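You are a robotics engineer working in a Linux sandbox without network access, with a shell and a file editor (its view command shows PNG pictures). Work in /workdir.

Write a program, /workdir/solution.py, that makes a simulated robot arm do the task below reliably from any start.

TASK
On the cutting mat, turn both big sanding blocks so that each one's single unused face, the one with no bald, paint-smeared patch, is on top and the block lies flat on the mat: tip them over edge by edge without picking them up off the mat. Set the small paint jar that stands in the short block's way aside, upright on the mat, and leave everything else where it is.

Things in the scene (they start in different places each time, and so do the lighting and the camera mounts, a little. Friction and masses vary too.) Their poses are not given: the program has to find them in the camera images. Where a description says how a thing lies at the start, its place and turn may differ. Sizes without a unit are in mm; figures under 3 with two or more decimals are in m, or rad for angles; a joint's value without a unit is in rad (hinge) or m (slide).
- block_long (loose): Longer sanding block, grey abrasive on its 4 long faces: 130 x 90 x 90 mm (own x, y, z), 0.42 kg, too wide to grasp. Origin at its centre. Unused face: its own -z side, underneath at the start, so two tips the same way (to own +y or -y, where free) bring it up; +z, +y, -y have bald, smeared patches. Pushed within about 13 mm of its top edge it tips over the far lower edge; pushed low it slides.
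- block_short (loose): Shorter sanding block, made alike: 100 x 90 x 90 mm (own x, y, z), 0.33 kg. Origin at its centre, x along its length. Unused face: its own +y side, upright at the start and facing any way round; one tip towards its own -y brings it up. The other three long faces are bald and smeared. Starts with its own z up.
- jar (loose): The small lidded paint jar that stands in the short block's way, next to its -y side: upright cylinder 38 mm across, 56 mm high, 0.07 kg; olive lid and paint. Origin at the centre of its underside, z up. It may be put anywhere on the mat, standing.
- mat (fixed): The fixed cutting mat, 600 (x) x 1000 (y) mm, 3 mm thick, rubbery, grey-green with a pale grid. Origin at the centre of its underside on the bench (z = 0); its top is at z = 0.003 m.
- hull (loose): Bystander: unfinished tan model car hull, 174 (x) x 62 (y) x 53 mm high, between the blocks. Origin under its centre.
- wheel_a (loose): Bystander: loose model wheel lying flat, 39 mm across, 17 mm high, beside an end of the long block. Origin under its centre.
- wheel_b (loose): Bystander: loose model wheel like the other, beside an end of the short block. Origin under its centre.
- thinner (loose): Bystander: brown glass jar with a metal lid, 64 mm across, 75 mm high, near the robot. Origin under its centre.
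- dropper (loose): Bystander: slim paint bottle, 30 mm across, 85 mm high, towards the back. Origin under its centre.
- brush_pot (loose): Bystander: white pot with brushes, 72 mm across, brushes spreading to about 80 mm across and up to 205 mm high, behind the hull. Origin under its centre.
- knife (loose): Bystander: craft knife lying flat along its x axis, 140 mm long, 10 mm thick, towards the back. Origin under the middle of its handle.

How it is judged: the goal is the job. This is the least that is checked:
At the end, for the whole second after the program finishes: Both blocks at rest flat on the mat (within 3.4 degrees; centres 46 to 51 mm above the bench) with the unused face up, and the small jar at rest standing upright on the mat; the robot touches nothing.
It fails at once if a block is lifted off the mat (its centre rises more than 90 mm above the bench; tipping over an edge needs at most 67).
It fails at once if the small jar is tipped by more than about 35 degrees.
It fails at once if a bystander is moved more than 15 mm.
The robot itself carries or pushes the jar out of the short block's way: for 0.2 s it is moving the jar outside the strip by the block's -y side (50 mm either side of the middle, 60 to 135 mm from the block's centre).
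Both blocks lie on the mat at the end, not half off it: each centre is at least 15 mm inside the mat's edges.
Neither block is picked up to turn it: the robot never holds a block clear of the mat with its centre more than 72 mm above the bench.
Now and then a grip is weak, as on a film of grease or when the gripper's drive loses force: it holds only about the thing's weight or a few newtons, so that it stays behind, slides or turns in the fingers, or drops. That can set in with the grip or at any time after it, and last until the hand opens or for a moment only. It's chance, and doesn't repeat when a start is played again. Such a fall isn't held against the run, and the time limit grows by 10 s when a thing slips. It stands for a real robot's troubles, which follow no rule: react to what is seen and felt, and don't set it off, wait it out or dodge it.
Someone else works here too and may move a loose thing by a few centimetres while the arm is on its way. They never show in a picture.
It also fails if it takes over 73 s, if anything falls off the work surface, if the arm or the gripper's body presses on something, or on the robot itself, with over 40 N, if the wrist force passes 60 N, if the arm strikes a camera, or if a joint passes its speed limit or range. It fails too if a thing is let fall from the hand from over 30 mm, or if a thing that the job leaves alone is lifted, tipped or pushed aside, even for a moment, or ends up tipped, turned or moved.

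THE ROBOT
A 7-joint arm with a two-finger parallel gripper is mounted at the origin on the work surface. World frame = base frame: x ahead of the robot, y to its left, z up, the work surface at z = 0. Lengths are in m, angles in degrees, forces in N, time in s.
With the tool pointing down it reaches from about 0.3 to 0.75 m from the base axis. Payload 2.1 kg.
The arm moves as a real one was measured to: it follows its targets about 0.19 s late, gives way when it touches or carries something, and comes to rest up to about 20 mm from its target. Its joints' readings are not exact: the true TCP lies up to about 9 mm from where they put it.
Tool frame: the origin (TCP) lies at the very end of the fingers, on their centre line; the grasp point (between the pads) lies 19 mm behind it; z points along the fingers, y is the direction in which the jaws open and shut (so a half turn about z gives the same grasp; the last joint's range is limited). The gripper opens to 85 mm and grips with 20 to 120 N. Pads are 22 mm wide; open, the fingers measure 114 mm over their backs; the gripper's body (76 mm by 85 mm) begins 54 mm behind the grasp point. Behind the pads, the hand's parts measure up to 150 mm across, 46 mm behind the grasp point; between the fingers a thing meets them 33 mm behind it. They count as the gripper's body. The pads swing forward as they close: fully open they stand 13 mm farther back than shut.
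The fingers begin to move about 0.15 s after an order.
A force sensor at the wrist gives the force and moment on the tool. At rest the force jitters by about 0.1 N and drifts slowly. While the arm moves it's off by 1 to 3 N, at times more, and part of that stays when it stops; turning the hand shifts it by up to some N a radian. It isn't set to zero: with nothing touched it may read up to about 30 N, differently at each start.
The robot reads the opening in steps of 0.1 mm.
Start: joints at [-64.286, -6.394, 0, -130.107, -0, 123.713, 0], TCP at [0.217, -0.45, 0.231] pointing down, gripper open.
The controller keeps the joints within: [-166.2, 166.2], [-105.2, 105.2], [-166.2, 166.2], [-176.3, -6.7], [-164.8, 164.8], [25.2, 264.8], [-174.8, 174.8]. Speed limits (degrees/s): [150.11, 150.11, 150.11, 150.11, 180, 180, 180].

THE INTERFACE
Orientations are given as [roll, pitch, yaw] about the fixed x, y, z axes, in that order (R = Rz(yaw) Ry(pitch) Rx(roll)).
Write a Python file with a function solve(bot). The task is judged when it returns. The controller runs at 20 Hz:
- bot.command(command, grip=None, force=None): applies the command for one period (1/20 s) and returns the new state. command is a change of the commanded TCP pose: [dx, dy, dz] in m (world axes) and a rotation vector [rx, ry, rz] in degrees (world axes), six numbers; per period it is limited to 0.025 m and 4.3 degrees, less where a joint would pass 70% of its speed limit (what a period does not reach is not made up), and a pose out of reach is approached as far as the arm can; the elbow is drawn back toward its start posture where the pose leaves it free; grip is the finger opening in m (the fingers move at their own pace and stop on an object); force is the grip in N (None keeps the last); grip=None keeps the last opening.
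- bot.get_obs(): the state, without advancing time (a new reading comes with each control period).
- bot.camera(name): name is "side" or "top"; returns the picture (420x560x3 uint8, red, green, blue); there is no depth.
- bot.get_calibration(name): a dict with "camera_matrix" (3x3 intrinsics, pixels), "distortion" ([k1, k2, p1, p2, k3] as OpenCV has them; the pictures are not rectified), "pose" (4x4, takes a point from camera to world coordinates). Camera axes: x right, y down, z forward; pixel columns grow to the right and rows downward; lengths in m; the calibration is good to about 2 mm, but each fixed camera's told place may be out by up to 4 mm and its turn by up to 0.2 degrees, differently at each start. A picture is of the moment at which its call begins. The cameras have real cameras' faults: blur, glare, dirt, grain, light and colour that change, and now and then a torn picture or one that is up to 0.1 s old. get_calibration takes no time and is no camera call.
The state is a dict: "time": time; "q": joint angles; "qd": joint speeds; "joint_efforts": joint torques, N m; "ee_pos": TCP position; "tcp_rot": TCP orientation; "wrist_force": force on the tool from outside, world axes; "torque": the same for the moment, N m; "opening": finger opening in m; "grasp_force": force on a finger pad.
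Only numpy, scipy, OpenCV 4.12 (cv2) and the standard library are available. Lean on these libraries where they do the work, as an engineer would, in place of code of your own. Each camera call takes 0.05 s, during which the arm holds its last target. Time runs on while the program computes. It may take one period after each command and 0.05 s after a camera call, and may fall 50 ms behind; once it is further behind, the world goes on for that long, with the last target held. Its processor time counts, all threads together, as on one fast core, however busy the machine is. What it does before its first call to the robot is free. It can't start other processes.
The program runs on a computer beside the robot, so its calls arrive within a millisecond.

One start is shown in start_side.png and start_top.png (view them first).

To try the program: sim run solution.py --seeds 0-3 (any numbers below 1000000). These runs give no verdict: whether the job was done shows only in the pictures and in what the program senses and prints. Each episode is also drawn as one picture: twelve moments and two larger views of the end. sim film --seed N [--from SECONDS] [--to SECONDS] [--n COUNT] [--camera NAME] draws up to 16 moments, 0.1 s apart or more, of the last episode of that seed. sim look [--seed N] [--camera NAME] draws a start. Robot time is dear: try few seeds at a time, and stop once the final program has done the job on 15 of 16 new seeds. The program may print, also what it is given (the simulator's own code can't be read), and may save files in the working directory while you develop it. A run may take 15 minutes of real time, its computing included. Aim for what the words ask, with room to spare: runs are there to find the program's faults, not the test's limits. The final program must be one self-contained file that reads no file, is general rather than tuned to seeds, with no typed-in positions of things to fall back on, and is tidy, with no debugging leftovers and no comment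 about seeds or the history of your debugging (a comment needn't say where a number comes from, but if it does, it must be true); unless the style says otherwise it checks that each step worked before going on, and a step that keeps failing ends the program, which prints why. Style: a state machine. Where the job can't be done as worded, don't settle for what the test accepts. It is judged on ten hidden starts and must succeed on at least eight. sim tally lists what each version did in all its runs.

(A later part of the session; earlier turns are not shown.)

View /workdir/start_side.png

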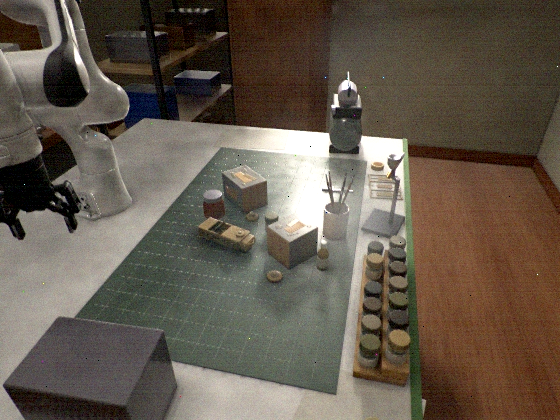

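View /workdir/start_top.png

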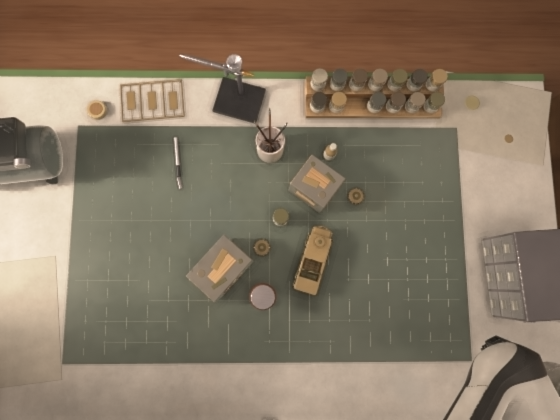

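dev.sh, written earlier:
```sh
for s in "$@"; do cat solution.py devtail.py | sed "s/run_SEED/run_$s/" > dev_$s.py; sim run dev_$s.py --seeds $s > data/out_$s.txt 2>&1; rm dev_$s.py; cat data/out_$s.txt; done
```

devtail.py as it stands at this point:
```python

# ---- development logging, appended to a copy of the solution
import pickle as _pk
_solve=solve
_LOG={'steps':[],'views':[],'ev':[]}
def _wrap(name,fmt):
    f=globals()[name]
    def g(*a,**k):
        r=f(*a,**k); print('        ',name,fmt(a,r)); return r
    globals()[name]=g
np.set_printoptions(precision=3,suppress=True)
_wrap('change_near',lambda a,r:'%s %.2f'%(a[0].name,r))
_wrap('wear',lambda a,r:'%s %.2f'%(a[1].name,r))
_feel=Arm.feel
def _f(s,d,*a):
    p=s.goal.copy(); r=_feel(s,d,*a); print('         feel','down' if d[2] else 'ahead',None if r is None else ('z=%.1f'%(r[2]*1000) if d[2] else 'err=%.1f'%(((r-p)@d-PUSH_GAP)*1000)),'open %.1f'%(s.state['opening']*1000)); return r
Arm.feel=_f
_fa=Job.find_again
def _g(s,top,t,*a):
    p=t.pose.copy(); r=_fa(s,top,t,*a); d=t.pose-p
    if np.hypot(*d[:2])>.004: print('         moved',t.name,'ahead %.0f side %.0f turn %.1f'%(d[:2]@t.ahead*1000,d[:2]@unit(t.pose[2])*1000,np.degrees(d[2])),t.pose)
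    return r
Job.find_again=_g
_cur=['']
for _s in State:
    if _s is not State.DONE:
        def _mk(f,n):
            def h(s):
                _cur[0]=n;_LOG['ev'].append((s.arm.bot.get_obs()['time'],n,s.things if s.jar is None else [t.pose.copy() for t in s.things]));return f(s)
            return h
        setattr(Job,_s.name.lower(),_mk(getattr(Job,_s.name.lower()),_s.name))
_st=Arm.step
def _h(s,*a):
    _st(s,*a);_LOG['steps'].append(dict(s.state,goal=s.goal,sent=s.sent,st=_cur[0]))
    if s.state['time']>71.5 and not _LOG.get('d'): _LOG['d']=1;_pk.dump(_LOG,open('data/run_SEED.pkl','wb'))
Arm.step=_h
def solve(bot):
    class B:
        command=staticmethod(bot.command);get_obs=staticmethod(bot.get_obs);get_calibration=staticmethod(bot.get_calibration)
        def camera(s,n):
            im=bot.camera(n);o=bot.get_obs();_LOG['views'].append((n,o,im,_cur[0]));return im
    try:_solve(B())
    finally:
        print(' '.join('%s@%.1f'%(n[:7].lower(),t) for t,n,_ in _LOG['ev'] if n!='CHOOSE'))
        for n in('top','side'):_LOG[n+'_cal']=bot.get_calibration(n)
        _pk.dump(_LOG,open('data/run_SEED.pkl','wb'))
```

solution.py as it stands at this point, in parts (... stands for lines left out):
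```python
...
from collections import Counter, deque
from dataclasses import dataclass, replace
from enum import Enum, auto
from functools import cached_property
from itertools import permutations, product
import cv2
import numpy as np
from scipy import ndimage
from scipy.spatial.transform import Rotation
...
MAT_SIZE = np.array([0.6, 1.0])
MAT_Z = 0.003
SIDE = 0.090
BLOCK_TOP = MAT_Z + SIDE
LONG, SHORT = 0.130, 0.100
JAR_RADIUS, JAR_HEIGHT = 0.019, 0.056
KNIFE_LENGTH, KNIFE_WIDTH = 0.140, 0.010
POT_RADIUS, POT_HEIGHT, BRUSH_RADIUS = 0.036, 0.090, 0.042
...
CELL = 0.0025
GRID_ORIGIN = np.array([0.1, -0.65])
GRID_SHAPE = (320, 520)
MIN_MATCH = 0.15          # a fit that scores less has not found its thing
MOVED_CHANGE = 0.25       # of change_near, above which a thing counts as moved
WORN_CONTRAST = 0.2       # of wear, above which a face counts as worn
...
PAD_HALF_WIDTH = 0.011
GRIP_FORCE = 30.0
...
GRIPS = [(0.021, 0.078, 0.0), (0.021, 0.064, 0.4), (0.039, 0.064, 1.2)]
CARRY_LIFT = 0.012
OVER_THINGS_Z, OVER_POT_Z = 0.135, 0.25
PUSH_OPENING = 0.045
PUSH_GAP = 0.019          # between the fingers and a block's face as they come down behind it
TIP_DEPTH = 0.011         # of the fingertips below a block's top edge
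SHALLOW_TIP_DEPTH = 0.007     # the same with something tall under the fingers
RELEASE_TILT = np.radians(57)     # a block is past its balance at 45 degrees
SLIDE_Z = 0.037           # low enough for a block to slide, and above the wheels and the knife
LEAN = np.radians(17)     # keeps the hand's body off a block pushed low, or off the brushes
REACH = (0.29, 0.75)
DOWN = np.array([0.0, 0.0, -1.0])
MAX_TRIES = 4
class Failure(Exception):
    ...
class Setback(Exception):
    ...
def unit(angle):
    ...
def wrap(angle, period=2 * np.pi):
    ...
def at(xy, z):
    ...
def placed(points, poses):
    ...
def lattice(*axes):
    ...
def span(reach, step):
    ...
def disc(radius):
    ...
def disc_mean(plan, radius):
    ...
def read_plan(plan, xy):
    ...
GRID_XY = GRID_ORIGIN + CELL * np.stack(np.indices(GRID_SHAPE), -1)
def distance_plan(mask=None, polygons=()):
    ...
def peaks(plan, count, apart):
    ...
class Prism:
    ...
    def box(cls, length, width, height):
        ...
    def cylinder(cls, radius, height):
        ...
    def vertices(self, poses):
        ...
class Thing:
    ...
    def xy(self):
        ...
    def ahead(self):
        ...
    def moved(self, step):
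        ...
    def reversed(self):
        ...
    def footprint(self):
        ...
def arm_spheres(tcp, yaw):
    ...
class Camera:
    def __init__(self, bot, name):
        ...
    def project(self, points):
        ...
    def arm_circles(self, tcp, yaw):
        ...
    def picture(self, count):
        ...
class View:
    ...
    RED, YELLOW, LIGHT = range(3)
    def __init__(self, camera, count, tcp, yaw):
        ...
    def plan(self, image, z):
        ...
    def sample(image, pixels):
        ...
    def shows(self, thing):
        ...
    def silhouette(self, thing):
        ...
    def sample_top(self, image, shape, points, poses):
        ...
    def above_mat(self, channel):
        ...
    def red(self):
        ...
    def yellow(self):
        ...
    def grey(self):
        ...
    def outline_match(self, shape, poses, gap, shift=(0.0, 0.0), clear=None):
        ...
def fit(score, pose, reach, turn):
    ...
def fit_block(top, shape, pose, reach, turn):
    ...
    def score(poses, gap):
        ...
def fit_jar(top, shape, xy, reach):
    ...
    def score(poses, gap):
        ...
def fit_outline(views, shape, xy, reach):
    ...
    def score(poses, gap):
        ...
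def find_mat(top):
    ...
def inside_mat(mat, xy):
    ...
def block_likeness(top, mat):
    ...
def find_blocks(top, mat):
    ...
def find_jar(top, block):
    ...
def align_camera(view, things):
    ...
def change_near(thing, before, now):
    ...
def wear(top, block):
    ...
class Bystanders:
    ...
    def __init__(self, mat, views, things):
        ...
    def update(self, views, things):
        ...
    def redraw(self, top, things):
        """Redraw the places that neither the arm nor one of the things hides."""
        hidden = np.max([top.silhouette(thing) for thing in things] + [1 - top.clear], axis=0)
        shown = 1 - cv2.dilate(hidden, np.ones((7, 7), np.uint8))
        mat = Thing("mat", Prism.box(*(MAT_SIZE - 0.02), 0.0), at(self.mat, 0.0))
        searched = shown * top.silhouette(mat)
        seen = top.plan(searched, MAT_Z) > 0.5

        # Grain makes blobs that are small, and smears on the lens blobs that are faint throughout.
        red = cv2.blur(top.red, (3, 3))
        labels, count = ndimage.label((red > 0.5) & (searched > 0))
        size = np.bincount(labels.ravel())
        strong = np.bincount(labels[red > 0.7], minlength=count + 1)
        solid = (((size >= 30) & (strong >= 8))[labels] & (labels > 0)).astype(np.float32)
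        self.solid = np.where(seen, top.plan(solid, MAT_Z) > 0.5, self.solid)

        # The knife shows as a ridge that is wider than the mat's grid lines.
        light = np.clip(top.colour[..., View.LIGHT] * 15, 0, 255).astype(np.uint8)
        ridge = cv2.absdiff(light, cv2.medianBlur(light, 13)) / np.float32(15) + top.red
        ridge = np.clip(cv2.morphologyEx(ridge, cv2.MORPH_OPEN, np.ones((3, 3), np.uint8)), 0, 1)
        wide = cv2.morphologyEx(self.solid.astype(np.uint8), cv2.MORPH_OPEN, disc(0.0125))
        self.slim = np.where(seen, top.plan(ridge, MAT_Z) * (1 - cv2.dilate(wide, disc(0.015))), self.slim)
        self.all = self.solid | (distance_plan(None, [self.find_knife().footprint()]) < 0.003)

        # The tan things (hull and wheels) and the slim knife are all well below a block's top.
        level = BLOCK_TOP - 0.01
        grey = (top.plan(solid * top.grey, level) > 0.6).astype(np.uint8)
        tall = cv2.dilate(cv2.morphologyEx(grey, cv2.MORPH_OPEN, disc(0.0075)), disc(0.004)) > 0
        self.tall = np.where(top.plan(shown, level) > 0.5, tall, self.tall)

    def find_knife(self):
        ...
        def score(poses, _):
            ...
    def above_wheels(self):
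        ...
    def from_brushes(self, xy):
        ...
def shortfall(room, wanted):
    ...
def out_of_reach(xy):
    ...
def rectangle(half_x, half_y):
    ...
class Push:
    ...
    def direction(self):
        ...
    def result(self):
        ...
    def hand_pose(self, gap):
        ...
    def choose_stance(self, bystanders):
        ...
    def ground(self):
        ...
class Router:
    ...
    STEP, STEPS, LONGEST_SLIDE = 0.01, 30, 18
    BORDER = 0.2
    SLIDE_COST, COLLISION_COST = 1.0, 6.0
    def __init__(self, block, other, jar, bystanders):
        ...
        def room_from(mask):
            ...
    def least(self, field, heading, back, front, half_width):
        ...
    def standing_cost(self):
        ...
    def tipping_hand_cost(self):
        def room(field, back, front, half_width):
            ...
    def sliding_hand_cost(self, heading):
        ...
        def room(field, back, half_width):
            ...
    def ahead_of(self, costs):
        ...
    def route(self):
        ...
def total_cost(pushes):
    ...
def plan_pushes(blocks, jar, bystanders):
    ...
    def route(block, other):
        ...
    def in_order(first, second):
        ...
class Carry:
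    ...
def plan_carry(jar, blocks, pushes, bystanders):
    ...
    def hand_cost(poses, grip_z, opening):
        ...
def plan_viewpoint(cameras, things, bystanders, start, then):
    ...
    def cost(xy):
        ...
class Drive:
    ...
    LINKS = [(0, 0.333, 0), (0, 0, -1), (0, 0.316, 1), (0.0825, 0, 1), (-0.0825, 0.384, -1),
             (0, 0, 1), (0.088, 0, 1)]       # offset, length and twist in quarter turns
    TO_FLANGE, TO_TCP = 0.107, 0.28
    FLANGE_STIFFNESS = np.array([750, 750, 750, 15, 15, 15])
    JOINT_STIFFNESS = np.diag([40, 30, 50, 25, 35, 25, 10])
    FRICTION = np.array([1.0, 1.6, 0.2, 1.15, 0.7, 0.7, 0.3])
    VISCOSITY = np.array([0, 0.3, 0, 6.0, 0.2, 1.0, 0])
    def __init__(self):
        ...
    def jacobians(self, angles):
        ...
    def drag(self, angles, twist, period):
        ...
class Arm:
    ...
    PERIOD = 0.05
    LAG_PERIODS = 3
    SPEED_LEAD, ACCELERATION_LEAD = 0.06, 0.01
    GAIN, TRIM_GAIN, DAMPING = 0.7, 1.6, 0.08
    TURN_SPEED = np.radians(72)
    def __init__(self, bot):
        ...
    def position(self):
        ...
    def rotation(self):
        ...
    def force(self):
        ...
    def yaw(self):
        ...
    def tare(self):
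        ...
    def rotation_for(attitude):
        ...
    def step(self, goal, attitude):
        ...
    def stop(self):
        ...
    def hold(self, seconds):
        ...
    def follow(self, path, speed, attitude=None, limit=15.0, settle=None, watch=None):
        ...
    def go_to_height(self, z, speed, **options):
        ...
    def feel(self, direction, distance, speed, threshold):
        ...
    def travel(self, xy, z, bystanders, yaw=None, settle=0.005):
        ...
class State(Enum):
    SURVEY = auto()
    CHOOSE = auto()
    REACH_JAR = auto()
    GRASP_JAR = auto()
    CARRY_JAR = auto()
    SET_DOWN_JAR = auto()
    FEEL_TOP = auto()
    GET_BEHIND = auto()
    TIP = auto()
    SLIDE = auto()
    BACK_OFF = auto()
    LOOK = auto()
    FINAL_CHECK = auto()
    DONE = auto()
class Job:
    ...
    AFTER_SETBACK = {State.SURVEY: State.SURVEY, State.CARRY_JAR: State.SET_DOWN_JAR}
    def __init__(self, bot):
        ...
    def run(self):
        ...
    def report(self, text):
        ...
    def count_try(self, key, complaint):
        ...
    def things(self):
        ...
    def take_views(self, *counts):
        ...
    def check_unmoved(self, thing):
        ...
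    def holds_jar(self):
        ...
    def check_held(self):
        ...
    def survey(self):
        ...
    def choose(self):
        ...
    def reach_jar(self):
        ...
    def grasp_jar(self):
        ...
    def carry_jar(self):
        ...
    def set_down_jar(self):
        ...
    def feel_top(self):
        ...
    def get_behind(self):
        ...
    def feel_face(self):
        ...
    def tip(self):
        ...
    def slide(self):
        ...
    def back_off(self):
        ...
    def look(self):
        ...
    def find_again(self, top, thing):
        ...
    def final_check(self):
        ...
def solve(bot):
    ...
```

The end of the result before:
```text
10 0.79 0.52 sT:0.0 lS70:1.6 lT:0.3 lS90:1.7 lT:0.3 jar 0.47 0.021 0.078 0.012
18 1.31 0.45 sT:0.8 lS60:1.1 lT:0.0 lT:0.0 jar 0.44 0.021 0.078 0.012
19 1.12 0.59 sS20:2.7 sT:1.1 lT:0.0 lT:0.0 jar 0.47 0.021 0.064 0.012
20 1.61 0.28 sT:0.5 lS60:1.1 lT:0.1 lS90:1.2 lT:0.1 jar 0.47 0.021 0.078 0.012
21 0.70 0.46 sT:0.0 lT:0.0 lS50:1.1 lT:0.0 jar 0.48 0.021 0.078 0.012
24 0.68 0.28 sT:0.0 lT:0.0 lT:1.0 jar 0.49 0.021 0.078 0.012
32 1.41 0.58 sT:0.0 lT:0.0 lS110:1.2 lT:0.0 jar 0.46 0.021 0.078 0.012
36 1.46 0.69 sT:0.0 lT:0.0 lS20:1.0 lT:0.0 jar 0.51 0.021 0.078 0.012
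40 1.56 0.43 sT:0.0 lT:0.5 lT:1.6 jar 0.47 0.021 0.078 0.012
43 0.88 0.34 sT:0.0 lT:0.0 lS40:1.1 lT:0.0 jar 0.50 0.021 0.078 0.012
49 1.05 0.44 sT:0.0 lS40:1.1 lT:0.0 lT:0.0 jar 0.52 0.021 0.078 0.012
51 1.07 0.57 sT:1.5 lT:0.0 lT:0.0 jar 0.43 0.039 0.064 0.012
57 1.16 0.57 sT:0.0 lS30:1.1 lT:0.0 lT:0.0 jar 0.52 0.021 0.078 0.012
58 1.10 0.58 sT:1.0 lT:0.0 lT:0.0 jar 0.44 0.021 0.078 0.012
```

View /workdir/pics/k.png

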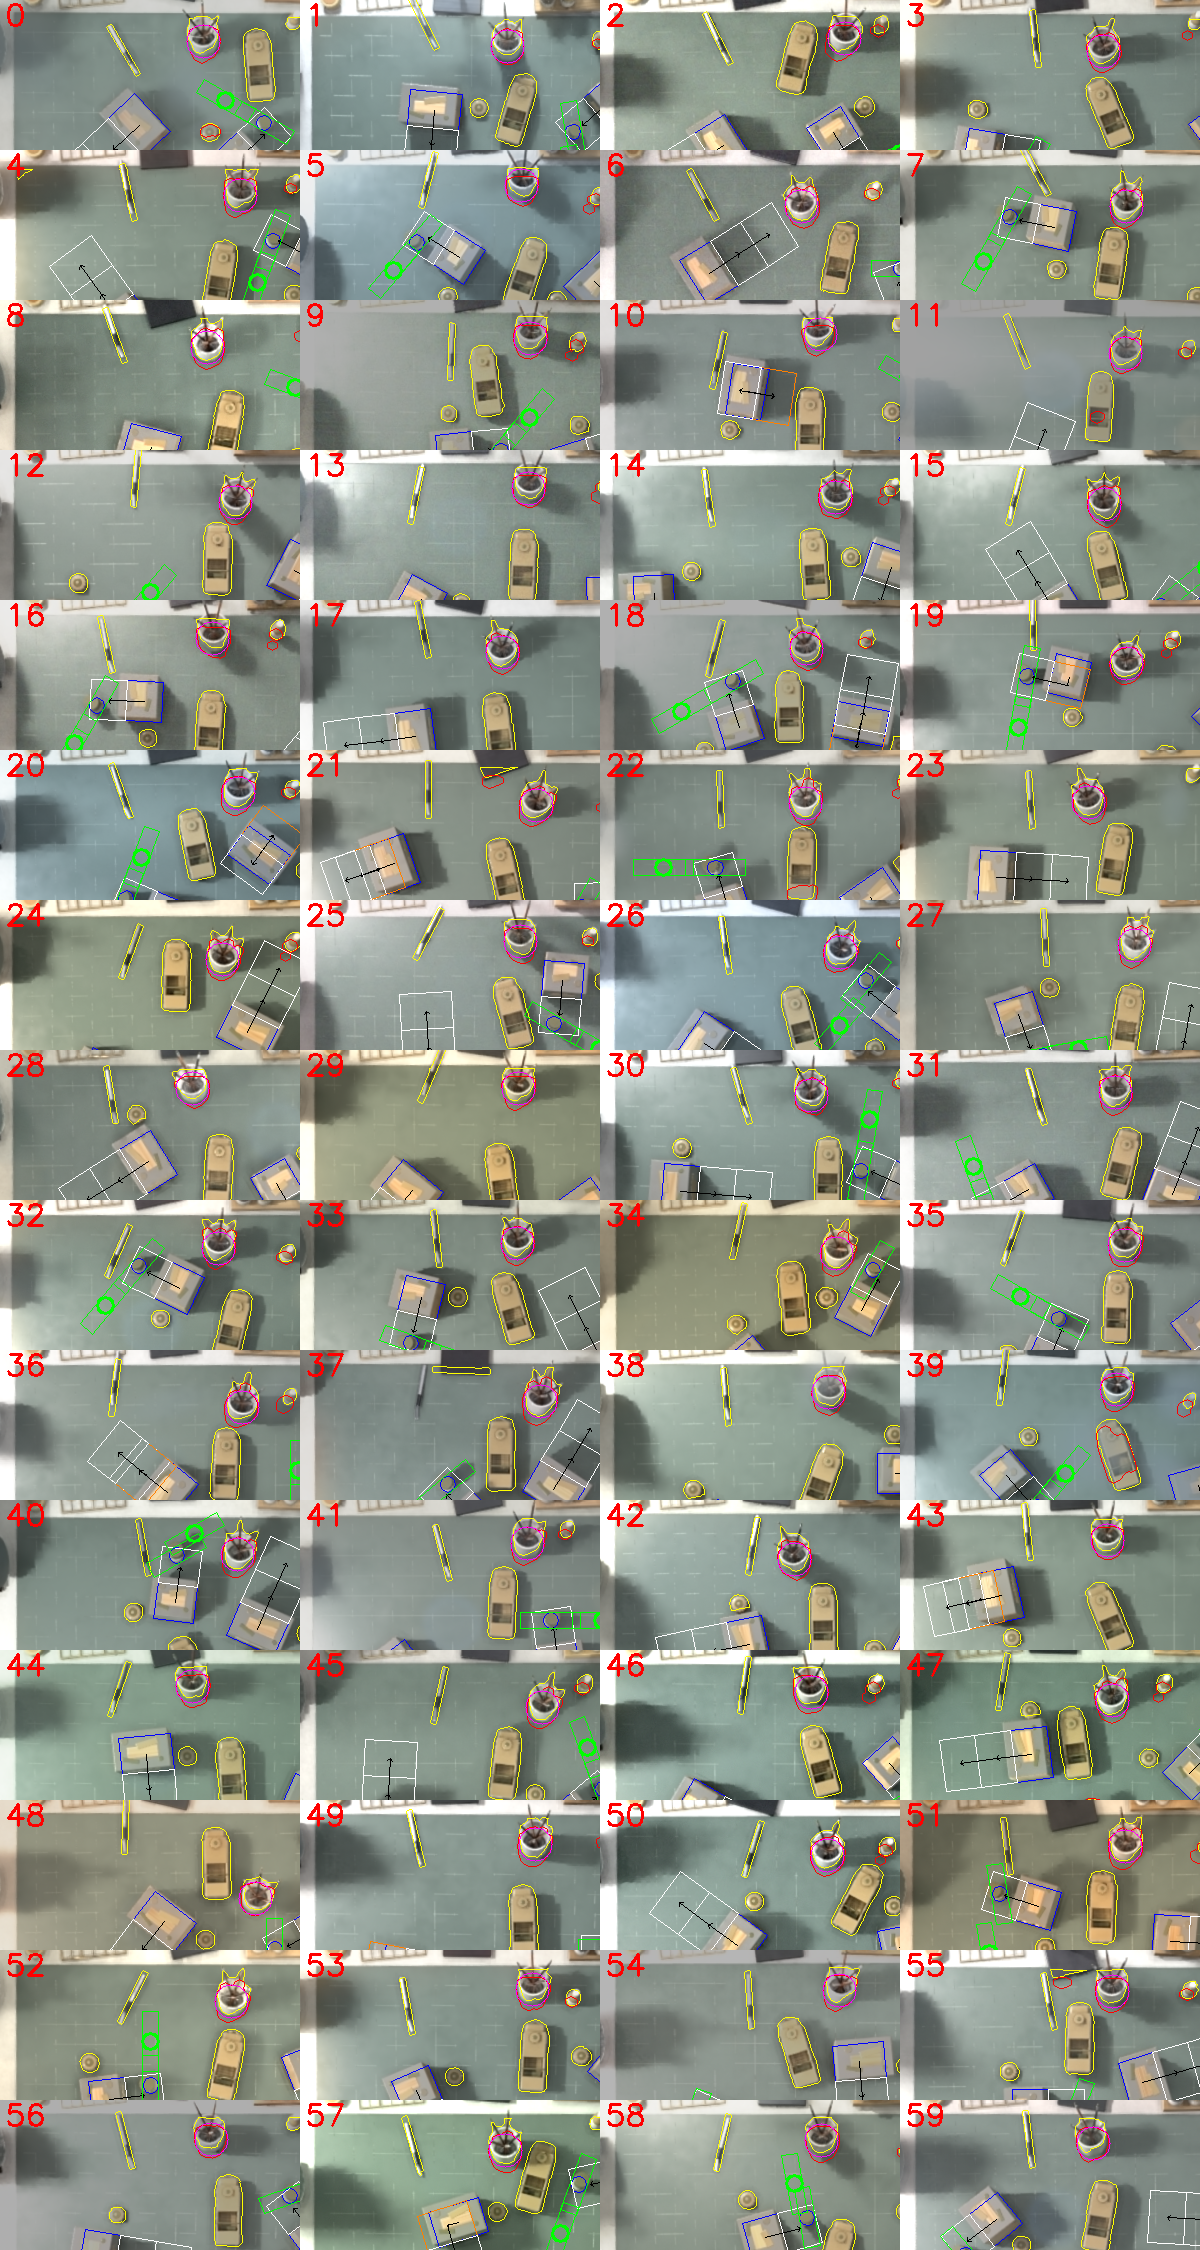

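```bash
cd /workdir; python3 - <<'E'
exec(open('ed.py').read())
rep('''        self.slim = np.where(seen, top.plan(ridge, MAT_Z) * (1 - cv2.dilate(wide, disc(0.015))), self.slim)
''','''        ridge = top.plan(ridge, MAT_Z) * (1 - cv2.dilate(wide, disc(0.015)))
        self.slim = np.where(seen & (inside_mat(self.mat, GRID_XY) > 0.025), ridge, self.slim)
''')
save()
s=open('devtail.py').read()
s=s.replace("_st=Arm.step","""_wrap('plan_pushes',lambda a,r:' '.join('%s%s:%.1f'%(p.block.name[0],'T' if p.tips else 'S%d'%round(p.distance*1000),p.cost) for p in r))
_st=Arm.step""")
s=s.replace("    _st(s,*a);","    _st(s,*a);")
open('devtail.py','w').write(s)
E
cat > par.sh <<'E'
echo "$@" | tr ' ' '\n' | xargs -P4 -I{} bash dev.sh {} >/dev/null; for s in "$@"; do cat data/out_$s.txt; done
E
time bash par.sh 18 19 20
```

```text
seed 18: ran (54.84 s, 1.94 s of it while the program computed)
  peaks (forces smoothed over 0.04 s; joint_speed as a share of its limit): {'wrist_N': 8.6, 'joint_speed': 0.55}
  printed:
             plan_pushes sT:0.0 lS60:1.1 lT:0.0 lT:0.0
             change_near jar 0.04
             feel down z=19.9 open 37.4
             moved jar ahead 4 side -5 turn 0.0 [0.576 0.349 0.   ]
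             plan_pushes sT:0.1 lS60:1.1 lT:0.0 lT:0.0
             feel down z=92.2 open 45.0
             change_near short block 0.09
             feel ahead err=-0.3 open 45.0
     25.5 s  the short block went over
             moved short block ahead 90 side 1 turn -0.6 [ 0.603  0.213 -1.273]
             plan_pushes lS60:1.1 lT:0.0 lT:0.0
             change_near long block 0.06
             feel ahead err=1.2 open 45.0
     35.6 s  the long block slid 59 mm
             moved long block ahead -59 side 1 turn -0.7 [ 0.469 -0.104  4.486]
             plan_pushes lT:0.0 lT:0.0
             feel down z=91.6 open 45.0
             change_near long block 0.03
             feel ahead err=0.5 open 45.0
     45.6 s  the long block went over
             moved long block ahead 92 side 0 turn 0.0 [ 0.559 -0.125  4.486]
             plan_pushes lT:0.0
             change_near long block 0.06
             feel ahead err=0.7 open 45.0
     53.4 s  the long block went over
             moved long block ahead 91 side 2 turn 0.7 [ 0.647 -0.147  4.498]
             plan_pushes 
             wear long block 0.01
             wear short block 0.00
     53.5 s  both unused faces are up and the jar stands aside
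    survey@0.0 reach_j@1.4 grasp_j@8.1 carry_j@9.3 set_dow@11.5 back_of@12.3 look@13.8 feel_to@15.5 get_beh@18.4 tip@20.3 back_of@23.2 look@23.5 get_beh@25.6 slide@30.6 back_of@32.8 look@34.0 feel_to@35.9 get_beh@38.7 tip@40.7 back_of@43.6 look@43.9 get_beh@45.7 tip@48.4 back_of@51.3 look@51.6 final_c@53.5
seed 18 drawn, picture: /workdir/pics/film_65_18.png
1 run
seed 19: ran (36.71 s, 1.01 s of it while the program computed)
  peaks (forces smoothed over 0.04 s; joint_speed as a share of its limit): {'wrist_N': 6.19, 'joint_speed': 0.66}
  printed:
             plan_pushes sT:14.3 lT:0.0 lT:0.0
             change_near jar 0.21
             feel down z=19.6 open 37.4
             plan_pushes sS20:2.7 sT:10.8 lT:0.0 lT:0.0
             change_near short block 0.04
             feel ahead err=-1.0 open 45.0
     28.3 s  LOOK: the hand did not get to its place
     30.3 s  LOOK: the hand did not get to its place
     32.0 s  LOOK: the hand did not get to its place
     33.7 s  LOOK: the hand did not get to its place
     35.4 s  LOOK: the hand did not get to its place
    Stopped: LOOK keeps failing: the hand did not get to its place
    survey@0.0 reach_j@1.3 grasp_j@8.0 carry_j@9.2 set_dow@11.3 back_of@12.1 look@13.6 get_beh@15.2 slide@22.6 back_of@24.1 look@25.3 back_of@28.3 look@28.6 back_of@30.3 look@30.6 back_of@32.0 look@32.3 back_of@33.7 look@34.0
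seed 19 drawn, picture: /workdir/pics/film_67_19.png
1 run
seed 20: ran (71.24 s, 1.79 s of it while the program computed)
  peaks (forces smoothed over 0.04 s; joint_speed as a share of its limit): {'wrist_N': 9.99, 'joint_speed': 0.62}
  printed:
             plan_pushes sT:0.5 lS60:1.1 lT:0.1 lS90:1.2 lT:0.1
             change_near jar 0.15
             feel down z=19.3 open 37.4
             plan_pushes sT:0.5 lS80:1.2 lT:0.5 lS80:1.2 lT:0.5
             feel down z=91.6 open 45.0
             change_near short block 0.20
             feel ahead err=1.2 open 45.0
     23.1 s  the short block went over
             moved short block ahead 96 side -1 turn -1.4 [ 0.458  0.207 -0.443]
             plan_pushes lS60:1.1 lT:0.1 lS90:1.2 lT:0.1
             change_near long block 0.09
             feel ahead err=2.1 open 45.0
     34.1 s  the long block slid 58 mm
             moved long block ahead -58 side 1 turn -0.7 [ 0.621 -0.146  0.925]
             plan_pushes lT:0.2 lS90:1.2 lT:0.2
             feel down z=92.7 open 45.0
             change_near long block 0.10
             feel ahead err=-2.1 open 45.0
     45.9 s  the long block went over
             moved long block ahead 92 side 10 turn 5.4 [ 0.548 -0.089  1.019]
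             plan_pushes lS100:1.3 lT:0.7
             change_near long block 0.07
             feel ahead err=2.6 open 45.0
     57.1 s  the long block slid 99 mm
             moved long block ahead -99 side 5 turn -0.7 [ 0.634 -0.138  1.007]
             plan_pushes lT:1.1
             change_near long block 0.09
             feel ahead err=-1.9 open 45.0
     69.8 s  the long block went over
             moved long block ahead 93 side 10 turn 5.4 [ 0.556 -0.087  1.101]
             plan_pushes 
             wear long block 0.01
             wear short block 0.01
     69.9 s  both unused faces are up and the jar stands aside
    survey@0.0 reach_j@1.2 grasp_j@6.4 carry_j@7.6 set_dow@9.5 back_of@10.2 look@11.7 feel_to@13.3 get_beh@16.2 tip@18.1 back_of@21.0 look@21.4 get_beh@23.2 slide@28.9 back_of@31.3 look@32.5 feel_to@34.2 get_beh@39.2 tip@41.1 back_of@43.9 look@44.3 get_beh@46.0 slide@51.5 back_of@54.2 look@55.5 get_beh@57.2 tip@63.0 back_of@65.9 look@66.2 final_c@69.9
seed 20 drawn, picture: /workdir/pics/film_66_20.png
1 run

real	3m23.597s
user	0m0.219s
sys	0m0.147s
```

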